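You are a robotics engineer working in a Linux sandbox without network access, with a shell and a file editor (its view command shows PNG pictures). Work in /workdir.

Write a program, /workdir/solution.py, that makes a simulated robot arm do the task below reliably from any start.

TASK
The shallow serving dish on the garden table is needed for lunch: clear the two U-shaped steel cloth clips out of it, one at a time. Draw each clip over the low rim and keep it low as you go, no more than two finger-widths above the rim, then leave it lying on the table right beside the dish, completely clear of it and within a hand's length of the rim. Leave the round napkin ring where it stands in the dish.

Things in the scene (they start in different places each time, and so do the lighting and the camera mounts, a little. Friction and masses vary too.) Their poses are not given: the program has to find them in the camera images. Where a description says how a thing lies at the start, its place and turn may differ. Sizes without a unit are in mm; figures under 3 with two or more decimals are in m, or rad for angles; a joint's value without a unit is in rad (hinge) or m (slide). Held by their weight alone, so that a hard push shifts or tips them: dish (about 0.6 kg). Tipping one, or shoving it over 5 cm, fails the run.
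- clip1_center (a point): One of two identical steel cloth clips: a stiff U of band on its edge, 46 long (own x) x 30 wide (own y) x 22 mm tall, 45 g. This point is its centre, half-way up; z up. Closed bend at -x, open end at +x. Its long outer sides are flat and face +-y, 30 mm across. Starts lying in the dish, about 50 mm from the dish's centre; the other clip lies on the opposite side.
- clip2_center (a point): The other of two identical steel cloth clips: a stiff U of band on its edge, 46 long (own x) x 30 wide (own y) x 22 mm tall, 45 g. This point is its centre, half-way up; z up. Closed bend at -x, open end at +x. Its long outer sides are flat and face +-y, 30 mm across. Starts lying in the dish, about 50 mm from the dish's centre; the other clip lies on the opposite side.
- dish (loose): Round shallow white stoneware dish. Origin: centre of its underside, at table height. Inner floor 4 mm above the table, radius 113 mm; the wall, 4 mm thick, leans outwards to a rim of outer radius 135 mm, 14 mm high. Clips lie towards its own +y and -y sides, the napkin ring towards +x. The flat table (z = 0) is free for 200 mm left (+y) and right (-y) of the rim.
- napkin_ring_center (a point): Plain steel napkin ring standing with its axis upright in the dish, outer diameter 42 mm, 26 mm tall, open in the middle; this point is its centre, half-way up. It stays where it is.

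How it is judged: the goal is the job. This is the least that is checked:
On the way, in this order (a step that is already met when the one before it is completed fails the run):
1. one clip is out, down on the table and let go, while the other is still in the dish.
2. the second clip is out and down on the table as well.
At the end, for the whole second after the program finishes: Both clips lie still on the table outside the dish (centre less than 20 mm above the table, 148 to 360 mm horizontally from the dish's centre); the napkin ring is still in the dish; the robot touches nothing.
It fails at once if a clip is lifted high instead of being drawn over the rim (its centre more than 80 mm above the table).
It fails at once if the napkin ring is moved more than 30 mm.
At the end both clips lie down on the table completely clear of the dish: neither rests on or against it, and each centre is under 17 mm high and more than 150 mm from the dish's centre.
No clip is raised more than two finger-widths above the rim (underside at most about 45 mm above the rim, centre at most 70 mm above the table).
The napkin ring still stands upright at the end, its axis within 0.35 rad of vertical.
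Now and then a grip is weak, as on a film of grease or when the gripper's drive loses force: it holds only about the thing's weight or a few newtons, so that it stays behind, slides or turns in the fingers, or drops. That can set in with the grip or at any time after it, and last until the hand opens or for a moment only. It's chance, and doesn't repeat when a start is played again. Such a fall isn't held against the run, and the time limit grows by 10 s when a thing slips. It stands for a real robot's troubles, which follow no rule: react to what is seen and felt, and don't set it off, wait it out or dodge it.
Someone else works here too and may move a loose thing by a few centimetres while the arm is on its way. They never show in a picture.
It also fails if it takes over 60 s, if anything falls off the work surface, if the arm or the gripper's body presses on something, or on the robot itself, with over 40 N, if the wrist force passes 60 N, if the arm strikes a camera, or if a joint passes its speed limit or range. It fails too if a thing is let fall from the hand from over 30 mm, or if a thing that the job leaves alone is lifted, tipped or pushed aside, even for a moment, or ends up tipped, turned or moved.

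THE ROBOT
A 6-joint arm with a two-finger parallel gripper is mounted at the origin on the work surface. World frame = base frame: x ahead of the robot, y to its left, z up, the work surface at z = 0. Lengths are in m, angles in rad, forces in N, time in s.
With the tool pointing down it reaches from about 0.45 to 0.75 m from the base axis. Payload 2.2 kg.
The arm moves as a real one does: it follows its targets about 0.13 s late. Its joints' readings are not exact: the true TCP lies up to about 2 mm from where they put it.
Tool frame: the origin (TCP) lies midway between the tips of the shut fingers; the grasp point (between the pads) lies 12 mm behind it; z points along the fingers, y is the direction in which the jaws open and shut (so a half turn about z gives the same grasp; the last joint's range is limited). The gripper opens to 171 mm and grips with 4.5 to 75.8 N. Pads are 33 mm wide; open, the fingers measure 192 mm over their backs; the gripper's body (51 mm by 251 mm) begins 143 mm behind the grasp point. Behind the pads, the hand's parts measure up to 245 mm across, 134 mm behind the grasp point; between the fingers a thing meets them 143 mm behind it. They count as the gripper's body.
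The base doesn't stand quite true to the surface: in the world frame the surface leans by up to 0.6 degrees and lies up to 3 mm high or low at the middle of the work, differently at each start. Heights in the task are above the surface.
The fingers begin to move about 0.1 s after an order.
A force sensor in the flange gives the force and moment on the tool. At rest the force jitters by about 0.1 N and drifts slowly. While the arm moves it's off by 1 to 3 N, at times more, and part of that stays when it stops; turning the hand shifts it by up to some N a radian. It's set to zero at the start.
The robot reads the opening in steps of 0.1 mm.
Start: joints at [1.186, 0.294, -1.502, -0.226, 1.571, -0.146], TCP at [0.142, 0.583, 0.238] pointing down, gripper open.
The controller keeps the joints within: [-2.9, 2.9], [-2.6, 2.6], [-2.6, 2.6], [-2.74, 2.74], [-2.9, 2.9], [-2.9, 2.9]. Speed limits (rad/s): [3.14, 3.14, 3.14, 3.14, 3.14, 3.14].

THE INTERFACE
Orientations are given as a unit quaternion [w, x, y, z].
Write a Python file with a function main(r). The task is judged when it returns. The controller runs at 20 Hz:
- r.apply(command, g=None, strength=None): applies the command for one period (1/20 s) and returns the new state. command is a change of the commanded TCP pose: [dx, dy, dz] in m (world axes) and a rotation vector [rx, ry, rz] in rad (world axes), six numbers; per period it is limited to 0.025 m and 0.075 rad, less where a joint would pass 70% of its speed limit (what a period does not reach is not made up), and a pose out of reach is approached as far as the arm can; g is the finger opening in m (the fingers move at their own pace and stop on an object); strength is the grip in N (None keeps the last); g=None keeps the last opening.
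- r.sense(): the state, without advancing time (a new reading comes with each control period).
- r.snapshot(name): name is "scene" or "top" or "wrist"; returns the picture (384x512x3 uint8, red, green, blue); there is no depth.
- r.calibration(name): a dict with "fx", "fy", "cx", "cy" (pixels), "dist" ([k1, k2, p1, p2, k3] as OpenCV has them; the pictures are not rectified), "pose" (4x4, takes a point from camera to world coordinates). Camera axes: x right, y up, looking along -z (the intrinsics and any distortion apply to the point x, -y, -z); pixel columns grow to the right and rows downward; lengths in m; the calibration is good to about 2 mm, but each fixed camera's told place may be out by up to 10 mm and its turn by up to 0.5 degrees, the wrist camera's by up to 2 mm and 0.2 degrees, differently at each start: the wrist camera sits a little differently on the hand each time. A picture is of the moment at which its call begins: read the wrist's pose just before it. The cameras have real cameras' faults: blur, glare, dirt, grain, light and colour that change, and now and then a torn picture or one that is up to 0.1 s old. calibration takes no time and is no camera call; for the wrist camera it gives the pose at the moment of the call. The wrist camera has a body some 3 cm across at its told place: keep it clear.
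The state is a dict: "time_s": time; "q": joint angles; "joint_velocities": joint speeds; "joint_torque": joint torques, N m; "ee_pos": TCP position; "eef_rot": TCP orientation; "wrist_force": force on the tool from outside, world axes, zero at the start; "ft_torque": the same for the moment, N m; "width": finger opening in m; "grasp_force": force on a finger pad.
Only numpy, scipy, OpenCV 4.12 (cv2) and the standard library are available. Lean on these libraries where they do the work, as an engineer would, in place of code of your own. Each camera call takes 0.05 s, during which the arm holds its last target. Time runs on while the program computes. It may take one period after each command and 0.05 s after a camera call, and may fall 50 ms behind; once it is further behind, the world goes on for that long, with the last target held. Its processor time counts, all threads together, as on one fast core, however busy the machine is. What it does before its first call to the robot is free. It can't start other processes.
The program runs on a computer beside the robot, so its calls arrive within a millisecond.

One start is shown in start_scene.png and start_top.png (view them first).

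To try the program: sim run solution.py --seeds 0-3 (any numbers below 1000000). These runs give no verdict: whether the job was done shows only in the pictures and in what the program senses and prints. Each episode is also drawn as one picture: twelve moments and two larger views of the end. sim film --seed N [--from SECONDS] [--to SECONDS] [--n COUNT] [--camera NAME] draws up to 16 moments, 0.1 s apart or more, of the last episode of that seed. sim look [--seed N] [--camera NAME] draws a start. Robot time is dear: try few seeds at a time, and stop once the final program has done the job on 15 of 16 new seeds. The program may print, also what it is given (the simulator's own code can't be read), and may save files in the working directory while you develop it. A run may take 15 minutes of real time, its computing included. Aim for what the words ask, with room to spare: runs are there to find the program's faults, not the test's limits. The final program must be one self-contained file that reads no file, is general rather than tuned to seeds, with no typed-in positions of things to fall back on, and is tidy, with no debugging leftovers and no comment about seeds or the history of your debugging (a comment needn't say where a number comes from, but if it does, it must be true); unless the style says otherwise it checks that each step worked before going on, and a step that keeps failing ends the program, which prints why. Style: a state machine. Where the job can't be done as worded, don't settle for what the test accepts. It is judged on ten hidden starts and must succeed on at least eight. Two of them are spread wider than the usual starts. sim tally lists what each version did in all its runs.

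View /workdir/start_scene.png

View /workdir/start_top.png

```bash
cd /workdir; ls -la; sim --help; sim run --help; sim film --help; sim look --help; nproc; python3 -c "import cv2,scipy,numpy;print(cv2.__version__,scipy.__version__,numpy.__version__)"
```

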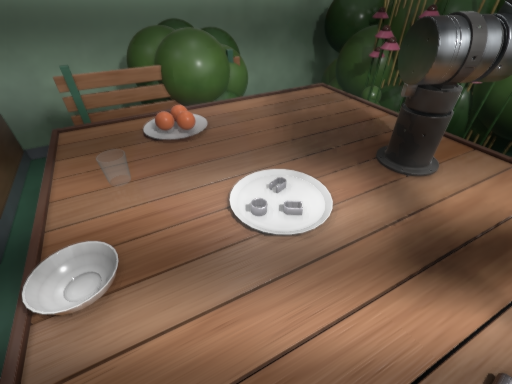

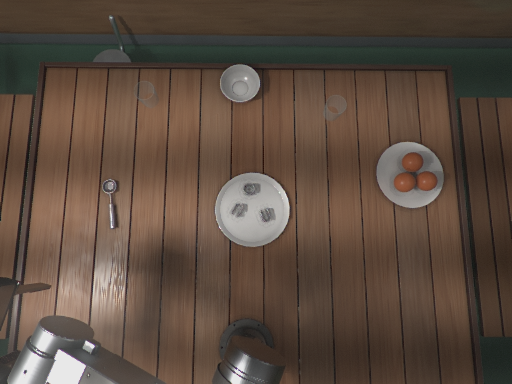

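```text
total 448
drwxr-xr-x  3 agent agent   4096 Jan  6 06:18 .
drwxr-xr-x 23 root  root    4096 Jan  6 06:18 ..
drwxr-xr-x  2 agent agent   4096 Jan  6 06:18 pics
-rw-r--r--  1 agent agent 207009 Jan  1  1970 start_scene.png
-rw-r--r--  1 agent agent 236689 Jan  1  1970 start_top.png
usage: sim [-h] {run,look,film,tally} ...

positional arguments:
  {run,look,film,tally}

options:
  -h, --help            show this help message and exit
usage: sim run [-h] [--seeds SEEDS] [--film] program

positional arguments:
  program

options:
  -h, --help     show this help message and exit
  --seeds SEEDS
  --film
usage: sim film [-h] [--seed SEED] [--from START] [--to STOP] [--n N]
                [--camera CAMERA]

options:
  -h, --help       show this help message and exit
  --seed SEED
  --from START
  --to STOP
  --n N
  --camera CAMERA
usage: sim look [-h] [--seed SEED] [--camera CAMERA]

options:
  -h, --help       show this help message and exit
  --seed SEED
  --camera CAMERA
4
4.12.0 1.16.1 2.3.5
```

```bash
cd /workdir; cat > probe.py <<'E'
import numpy as np, cv2, pickle
np.set_printoptions(precision=4,suppress=True)
def main(r):
    s=r.sense(); print(s)
    for n in ['scene','top','wrist']:
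        print(n,r.calibration(n))
        cv2.imwrite(f'p_{n}.png',r.snapshot(n)[...,::-1])
E
sim run probe.py --seeds 0; for s in 1 2 3 4 5 6; do sim look --seed $s --camera top; done; ls pics
```

```text
seed 0: ran (1.45 s)
  peaks (forces smoothed over 0.04 s; joint_speed as a share of its limit): {'wrist_N': 0.31, 'joint_speed': 0.0}
  printed:
    {'time_s': 0.0, 'q': array([ 1.1857,  0.3022, -1.5123, -0.2203,  1.5709, -0.1463]), 'joint_velocities': array([-0.0032,  0.0044, -0.0065,  0.0041, -0.0023,  0.0002]), 'joint_torque': array([  0.0185, -43.7153,  27.5934,  -6.3235,  -0.0369,   0.0025]), 'ee_pos': array([0.1396, 0.5771, 0.2276]), 'eef_rot': array([ 0.0058,  0.7862,  0.6178, -0.0102]), 'wrist_force': array([0., 0., 0.]), 'ft_torque': array([-0.    , -0.0006,  0.0004]), 'grasp_force': 0.0, 'width': 0.171457}
    scene {'fx': 263.6088888888889, 'fy': 263.6088888888889, 'cx': 255.5, 'cy': 191.5, 'dist': array([-0.0091,  0.0116,  0.    ,  0.    ,  0.    ]), 'pose': array([[-0.8742, -0.296 ,  0.385 ,  0.7767],
           [ 0.4854, -0.5554,  0.6752,  0.4353],
           [ 0.0139,  0.7771,  0.6292,  0.4678],
           [ 0.    ,  0.    ,  0.    ,  1.    ]])}
    top {'fx': 332.0586666666667, 'fy': 332.0586666666667, 'cx': 255.5, 'cy': 191.5, 'dist': array([-0.,  0.,  0.,  0.,  0.]), 'pose': array([[-0.0102,  0.9883, -0.1524,  0.3577],
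           [-0.9999, -0.0107, -0.0024, -0.0411],
           [-0.004 ,  0.1523,  0.9883,  1.1765],
           [ 0.    ,  0.    ,  0.    ,  1.    ]])}
    wrist {'fx': 314.78400000000005, 'fy': 314.44800000000004, 'cx': 256.868, 'cy': 193.716, 'dist': array([-0.0554,  0.0592, -0.0007,  0.001 , -0.0198]), 'pose': array([[ 0.9718,  0.227 ,  0.0636,  0.1365],
           [-0.2357,  0.9411,  0.2424,  0.6668],
           [-0.0049, -0.2505,  0.9681,  0.4637],
           [ 0.    ,  0.    ,  0.    ,  1.    ]])}
1 run
picture: /workdir/pics/look_1.png
picture: /workdir/pics/look_2.png
picture: /workdir/pics/look_3.png
picture: /workdir/pics/look_4.png
picture: /workdir/pics/look_5.png
picture: /workdir/pics/look_6.png
look_1.png
look_2.png
look_3.png
look_4.png
look_5.png
look_6.png
```

```bash
cd /workdir; python3 -c "
import cv2,numpy as np
I=[cv2.imread(f'pics/look_{i}.png') for i in range(1,7)];print(I[0].shape)
cv2.imwrite('m.png',np.vstack([np.hstack(I[:3]),np.hstack(I[3:])]))"; sim tally
```

View /workdir/m.png

View /workdir/p_wrist.png

```text
(384, 512, 3)
version 1, probe.py: 1 runs, on seeds 0; peak wrist force 0 N, highest fall 0 mm, largest shift of a thing to be left alone 0 mm
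The program as it stands hasn't run.
```

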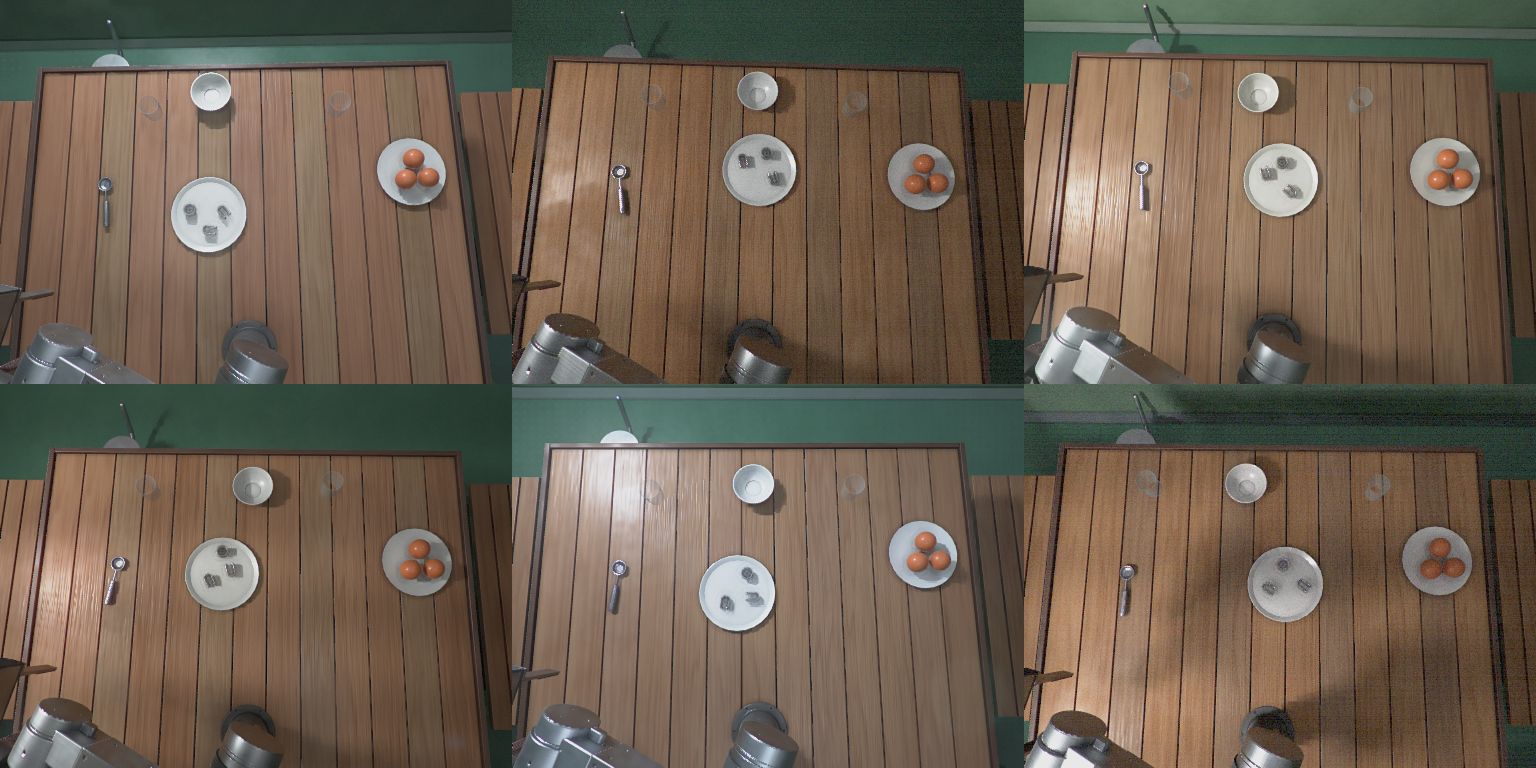

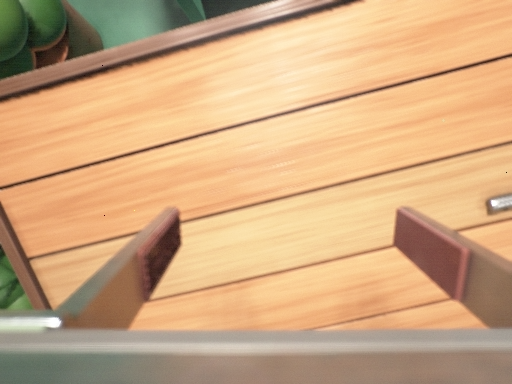

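```bash
cd /workdir; mkdir -p data; cat > probe.py <<'E'
import numpy as np, cv2, pickle, time
from scipy.spatial.transform import Rotation as Rot
np.set_printoptions(precision=4,suppress=True)
def proj(c,P):
    T=c['pose']; p=(P-T[:3,3])@T[:3,:3]*[1,-1,-1]
    K=np.array([[c['fx'],0,c['cx']],[0,c['fy'],c['cy']],[0,0,1]])
    return cv2.projectPoints(p.reshape(-1,3),np.zeros(3),np.zeros(3),K,np.array(c['dist']))[0].reshape(P.shape[:-1]+(2,))
def find(img,c):
    xs=np.arange(.15,1.0,.004); ys=np.arange(-.5,.5,.004)
    X,Y=np.meshgrid(xs,ys,indexing='ij'); uv=proj(c,np.dstack([X,Y,X*0+.014])).astype('f4')
    w=cv2.remap(img,uv,None,1).min(2).astype('f4'); w=np.log(w+10)
    k=np.hypot(*np.mgrid[-40:41,-40:41])*.004
    a=((k>.115)&(k<.132)).astype('f4'); b=((k>.139)&(k<.156)).astype('f4')
    s=cv2.filter2D(w,-1,a/a.sum()-b/b.sum()); i=np.unravel_index(s.argmax(),s.shape)
    return np.array([X[i],Y[i]])
def down(y): return Rot.from_matrix([[np.cos(y),np.sin(y),0],[np.sin(y),-np.cos(y),0],[0,0,-1]])
def main(r):
    s=r.sense(); log=[]; shots=[]
    def shot(n):
        c=r.calibration(n); st=r.sense(); shots.append((n,c,r.snapshot(n),st))
    shot('top'); shot('scene')
    d=find(shots[0][2],shots[0][1]); print(d,s['ee_pos'])
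    cmd=[s['ee_pos'].copy(),Rot.from_quat(s['eef_rot'],scalar_first=True)]
    def go(p,y,T,g=None,hold=8):
        p0,R0=cmd; rv=(down(y)*R0.inv()).as_rotvec(); n=int(T*20); u=np.linspace(0,1,n+1); u=u*u*(3-2*u)
        for du in list(np.diff(u))+[0]*hold:
            st=r.apply(np.r_[(p-p0)*du,rv*du],g); log.append(st)
        cmd[:]=[np.array(p),down(y)]
        print(round(st['time_s'],2),'err',st['ee_pos']-p,(Rot.from_quat(st['eef_rot'],scalar_first=True)*down(y).inv()).as_rotvec(),st['q'],st['wrist_force'])
    rng=np.random.default_rng(int(d[0]*1e4+d[1]*1e3))
    go(np.r_[d+[-.03,0],.16],0,2.5); shot('wrist'); shot('top')
    go(np.r_[d+[-.03,0],.09],0,.7); shot('wrist')
    y=rng.choice([-1.2,1.2])
    go(np.r_[d+[0,.04],.09],y,1.5); shot('wrist')
    go(np.r_[d+[-.05,0],.055],y,.8,.052,14); shot('wrist')
    pickle.dump((shots,log),open(f'data/p_{d[0]:.3f}_{d[1]:.3f}.pkl','wb'))
E
sim run probe.py --seeds 1-6; cat > v.py <<'E'
import pickle,glob,cv2,numpy as np
rows=[]
for f in sorted(glob.glob('data/p_*.pkl')):
    sh,_=pickle.load(open(f,'rb')); rows.append(np.hstack([s[2][...,::-1] for s in sh if s[0]=='wrist']))
cv2.imwrite('m.png',np.vstack(rows[:3]));cv2.imwrite('m2.png',np.vstack(rows[3:]))
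E
python3 v.py
```

View /workdir/m.png

View /workdir/m2.png

```text
seed 1: ran (9.05 s)
  peaks (forces smoothed over 0.04 s; joint_speed as a share of its limit): {'wrist_N': 1.59, 'joint_speed': 0.36}
  printed:
    [0.454 0.152] [0.1397 0.5778 0.2322]
    3.0 err [0.002  0.0054 0.0064] [-0.0026 -0.0157  0.0007] [ 0.1639 -0.0785 -2.2083 -0.5741  1.5657  0.1632] [-7.1288  0.897   0.0194]
    4.2 err [0.0026 0.0052 0.0066] [-0.0023 -0.016  -0.0002] [ 0.163   0.1144 -2.3353 -0.8944  1.5659  0.1632] [-6.3085  0.3581 -0.3102]
    6.15 err [0.0022 0.0051 0.0063] [ 0.0135 -0.0081 -0.0004] [ 0.2235  0.2289 -2.1838 -0.8528  1.5822 -0.976 ] [-1.1911 -0.3389 -0.091 ]
    7.7 err [0.0023 0.0053 0.0064] [ 0.0136 -0.008  -0.    ] [ 0.1582  0.1958 -2.4399 -1.075   1.5829 -1.0418] [-0.3386 -0.3019  0.2127]
seed 2: ran (9.05 s)
  peaks (forces smoothed over 0.04 s; joint_speed as a share of its limit): {'wrist_N': 1.64, 'joint_speed': 0.4}
  printed:
    [ 0.626 -0.004] [0.1396 0.5771 0.2276]
    3.0 err [0.0021 0.0064 0.0111] [-0.0034 -0.0234  0.0009] [-0.1427  0.346  -1.702  -0.5009  1.5707 -0.1436] [-2.1575 -0.9839 -0.1745]
    4.2 err [0.0027 0.0058 0.0111] [-0.0035 -0.0237  0.    ] [-0.1435  0.4735 -1.8018 -0.7284  1.5707 -0.1435] [-2.2479 -1.3207  0.7322]
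    6.15 err [0.0023 0.0057 0.0109] [-0.0227 -0.0053 -0.0001] [-0.0616  0.5616 -1.6369 -0.6344  1.5485  1.1384] [-3.7453  0.5682  0.1396]
    7.7 err [0.0024 0.0059 0.0109] [-0.0229 -0.0052  0.0001] [-0.1363  0.5117 -1.8897 -0.8389  1.5488  1.0635] [-3.4391  1.089  -0.1168]
seed 3: ran (9.05 s)
  peaks (forces smoothed over 0.04 s; joint_speed as a share of its limit): {'wrist_N': 1.63, 'joint_speed': 0.41}
  printed:
    [ 0.562 -0.016] [0.1399 0.5777 0.2322]
    3.0 err [0.0018 0.0058 0.0066] [-0.0022 -0.0157  0.0011] [-0.1841  0.171  -1.9443 -0.5603  1.5715 -0.1852] [-0.2336 -2.153  -0.5172]
    4.2 err [0.0024 0.0052 0.0065] [-0.0023 -0.016   0.0001] [-0.1851  0.3253 -2.0501 -0.8206  1.5715 -0.1852] [ 0.1576 -2.2158  0.1188]
    6.15 err [0.002  0.0051 0.0063] [-0.0151 -0.0037  0.    ] [-0.0955  0.406  -1.9139 -0.7543  1.5561  1.1045] [-1.612  -2.5353 -0.8506]
    7.7 err [0.0021 0.0053 0.0064] [-0.0153 -0.0037  0.0003] [-0.1828  0.3795 -2.1438 -0.9589  1.5564  1.0169] [-1.1451 -2.7762 -0.4369]
seed 4: ran (9.05 s)
  peaks (forces smoothed over 0.04 s; joint_speed as a share of its limit): {'wrist_N': 1.62, 'joint_speed': 0.4}
  printed:
    [0.542 0.108] [0.1409 0.5808 0.2326]
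    3.0 err [0.0009 0.0026 0.0062] [-0.002  -0.0136  0.0007] [ 0.0466  0.1459 -1.9738 -0.5624  1.5682  0.0459] [ 0.3506  5.0323 -0.1523]
    4.2 err [0.0013 0.0022 0.0061] [-0.002  -0.0137 -0.0002] [ 0.0457  0.3034 -2.0818 -0.828   1.5682  0.0459] [0.7009 4.6065 0.303 ]
    6.15 err [0.001  0.0021 0.0059] [-0.0129 -0.003  -0.0002] [ 0.1214  0.4043 -1.9146 -0.7495  1.5576  1.3216] [ 4.6894  5.5379 -0.481 ]
    7.7 err [0.0011 0.0022 0.006 ] [-0.0132 -0.003  -0.    ] [ 0.0544  0.3606 -2.1725 -0.9646  1.5574  1.2545] [ 5.1566  6.0871 -0.367 ]
seed 5: ran (9.05 s)
  peaks (forces smoothed over 0.04 s; joint_speed as a share of its limit): {'wrist_N': 1.58, 'joint_speed': 0.35}
  printed:
    [0.47  0.076] [0.1413 0.5813 0.2372]
    3.0 err [0.0006 0.002  0.0016] [-0.0009 -0.0061  0.0009] [-0.0209 -0.0869 -2.2275 -0.5759  1.57   -0.0218] [ 3.6577 -1.4774 -0.1733]
    4.2 err [0.0011 0.0016 0.0016] [-0.0009 -0.0062 -0.0001] [-0.0218  0.1124 -2.3537 -0.9015  1.57   -0.0218] [ 3.4177 -1.8011  0.1963]
    6.15 err [0.0007 0.0015 0.0013] [ 0.0048 -0.0031 -0.0003] [ 0.0604  0.2147 -2.2208 -0.868   1.5754 -1.1393] [ 0.5485 -0.384   0.2539]
    7.7 err [0.0008 0.0017 0.0014] [ 0.0048 -0.0031  0.0001] [-0.027   0.1983 -2.4611 -1.0916  1.5757 -1.2271] [ 0.752  -0.2648 -0.1388]
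seed 6: ran (9.05 s)
  peaks (forces smoothed over 0.04 s; joint_speed as a share of its limit): {'wrist_N': 1.69, 'joint_speed': 0.41}
  printed:
    [ 0.51 -0.06] [0.1395 0.5771 0.2276]
    3.0 err [0.0022 0.0064 0.011 ] [-0.0035 -0.0234  0.0009] [-0.2943  0.0086 -2.1141 -0.5752  1.5742 -0.2951] [ 2.5048 -4.5319  0.3346]
    4.2 err [0.0027 0.0057 0.0111] [-0.0037 -0.0236 -0.0001] [-0.2952  0.1843 -2.2338 -0.871   1.5742 -0.2951] [ 2.8369 -4.6065  0.4049]
    6.15 err [0.0024 0.0058 0.0109] [-0.0227 -0.0053 -0.0002] [-0.1858  0.2622 -2.1128 -0.8137  1.5495  1.0143] [-1.2943 -8.1145  0.3253]
    7.7 err [0.0025 0.0059 0.0109] [-0.0229 -0.0052  0.0001] [-0.2913  0.2547 -2.3242 -1.0198  1.5504  0.9085] [-0.6548 -8.1402  1.047 ]
seed 1 drawn, picture: /workdir/pics/film_7_1.png
seed 2 drawn, picture: /workdir/pics/film_7_2.png
seed 3 drawn, picture: /workdir/pics/film_7_3.png
seed 4 drawn, picture: /workdir/pics/film_7_4.png
seed 5 drawn, picture: /workdir/pics/film_7_5.png
seed 6 drawn, picture: /workdir/pics/film_7_6.png
6 run
```

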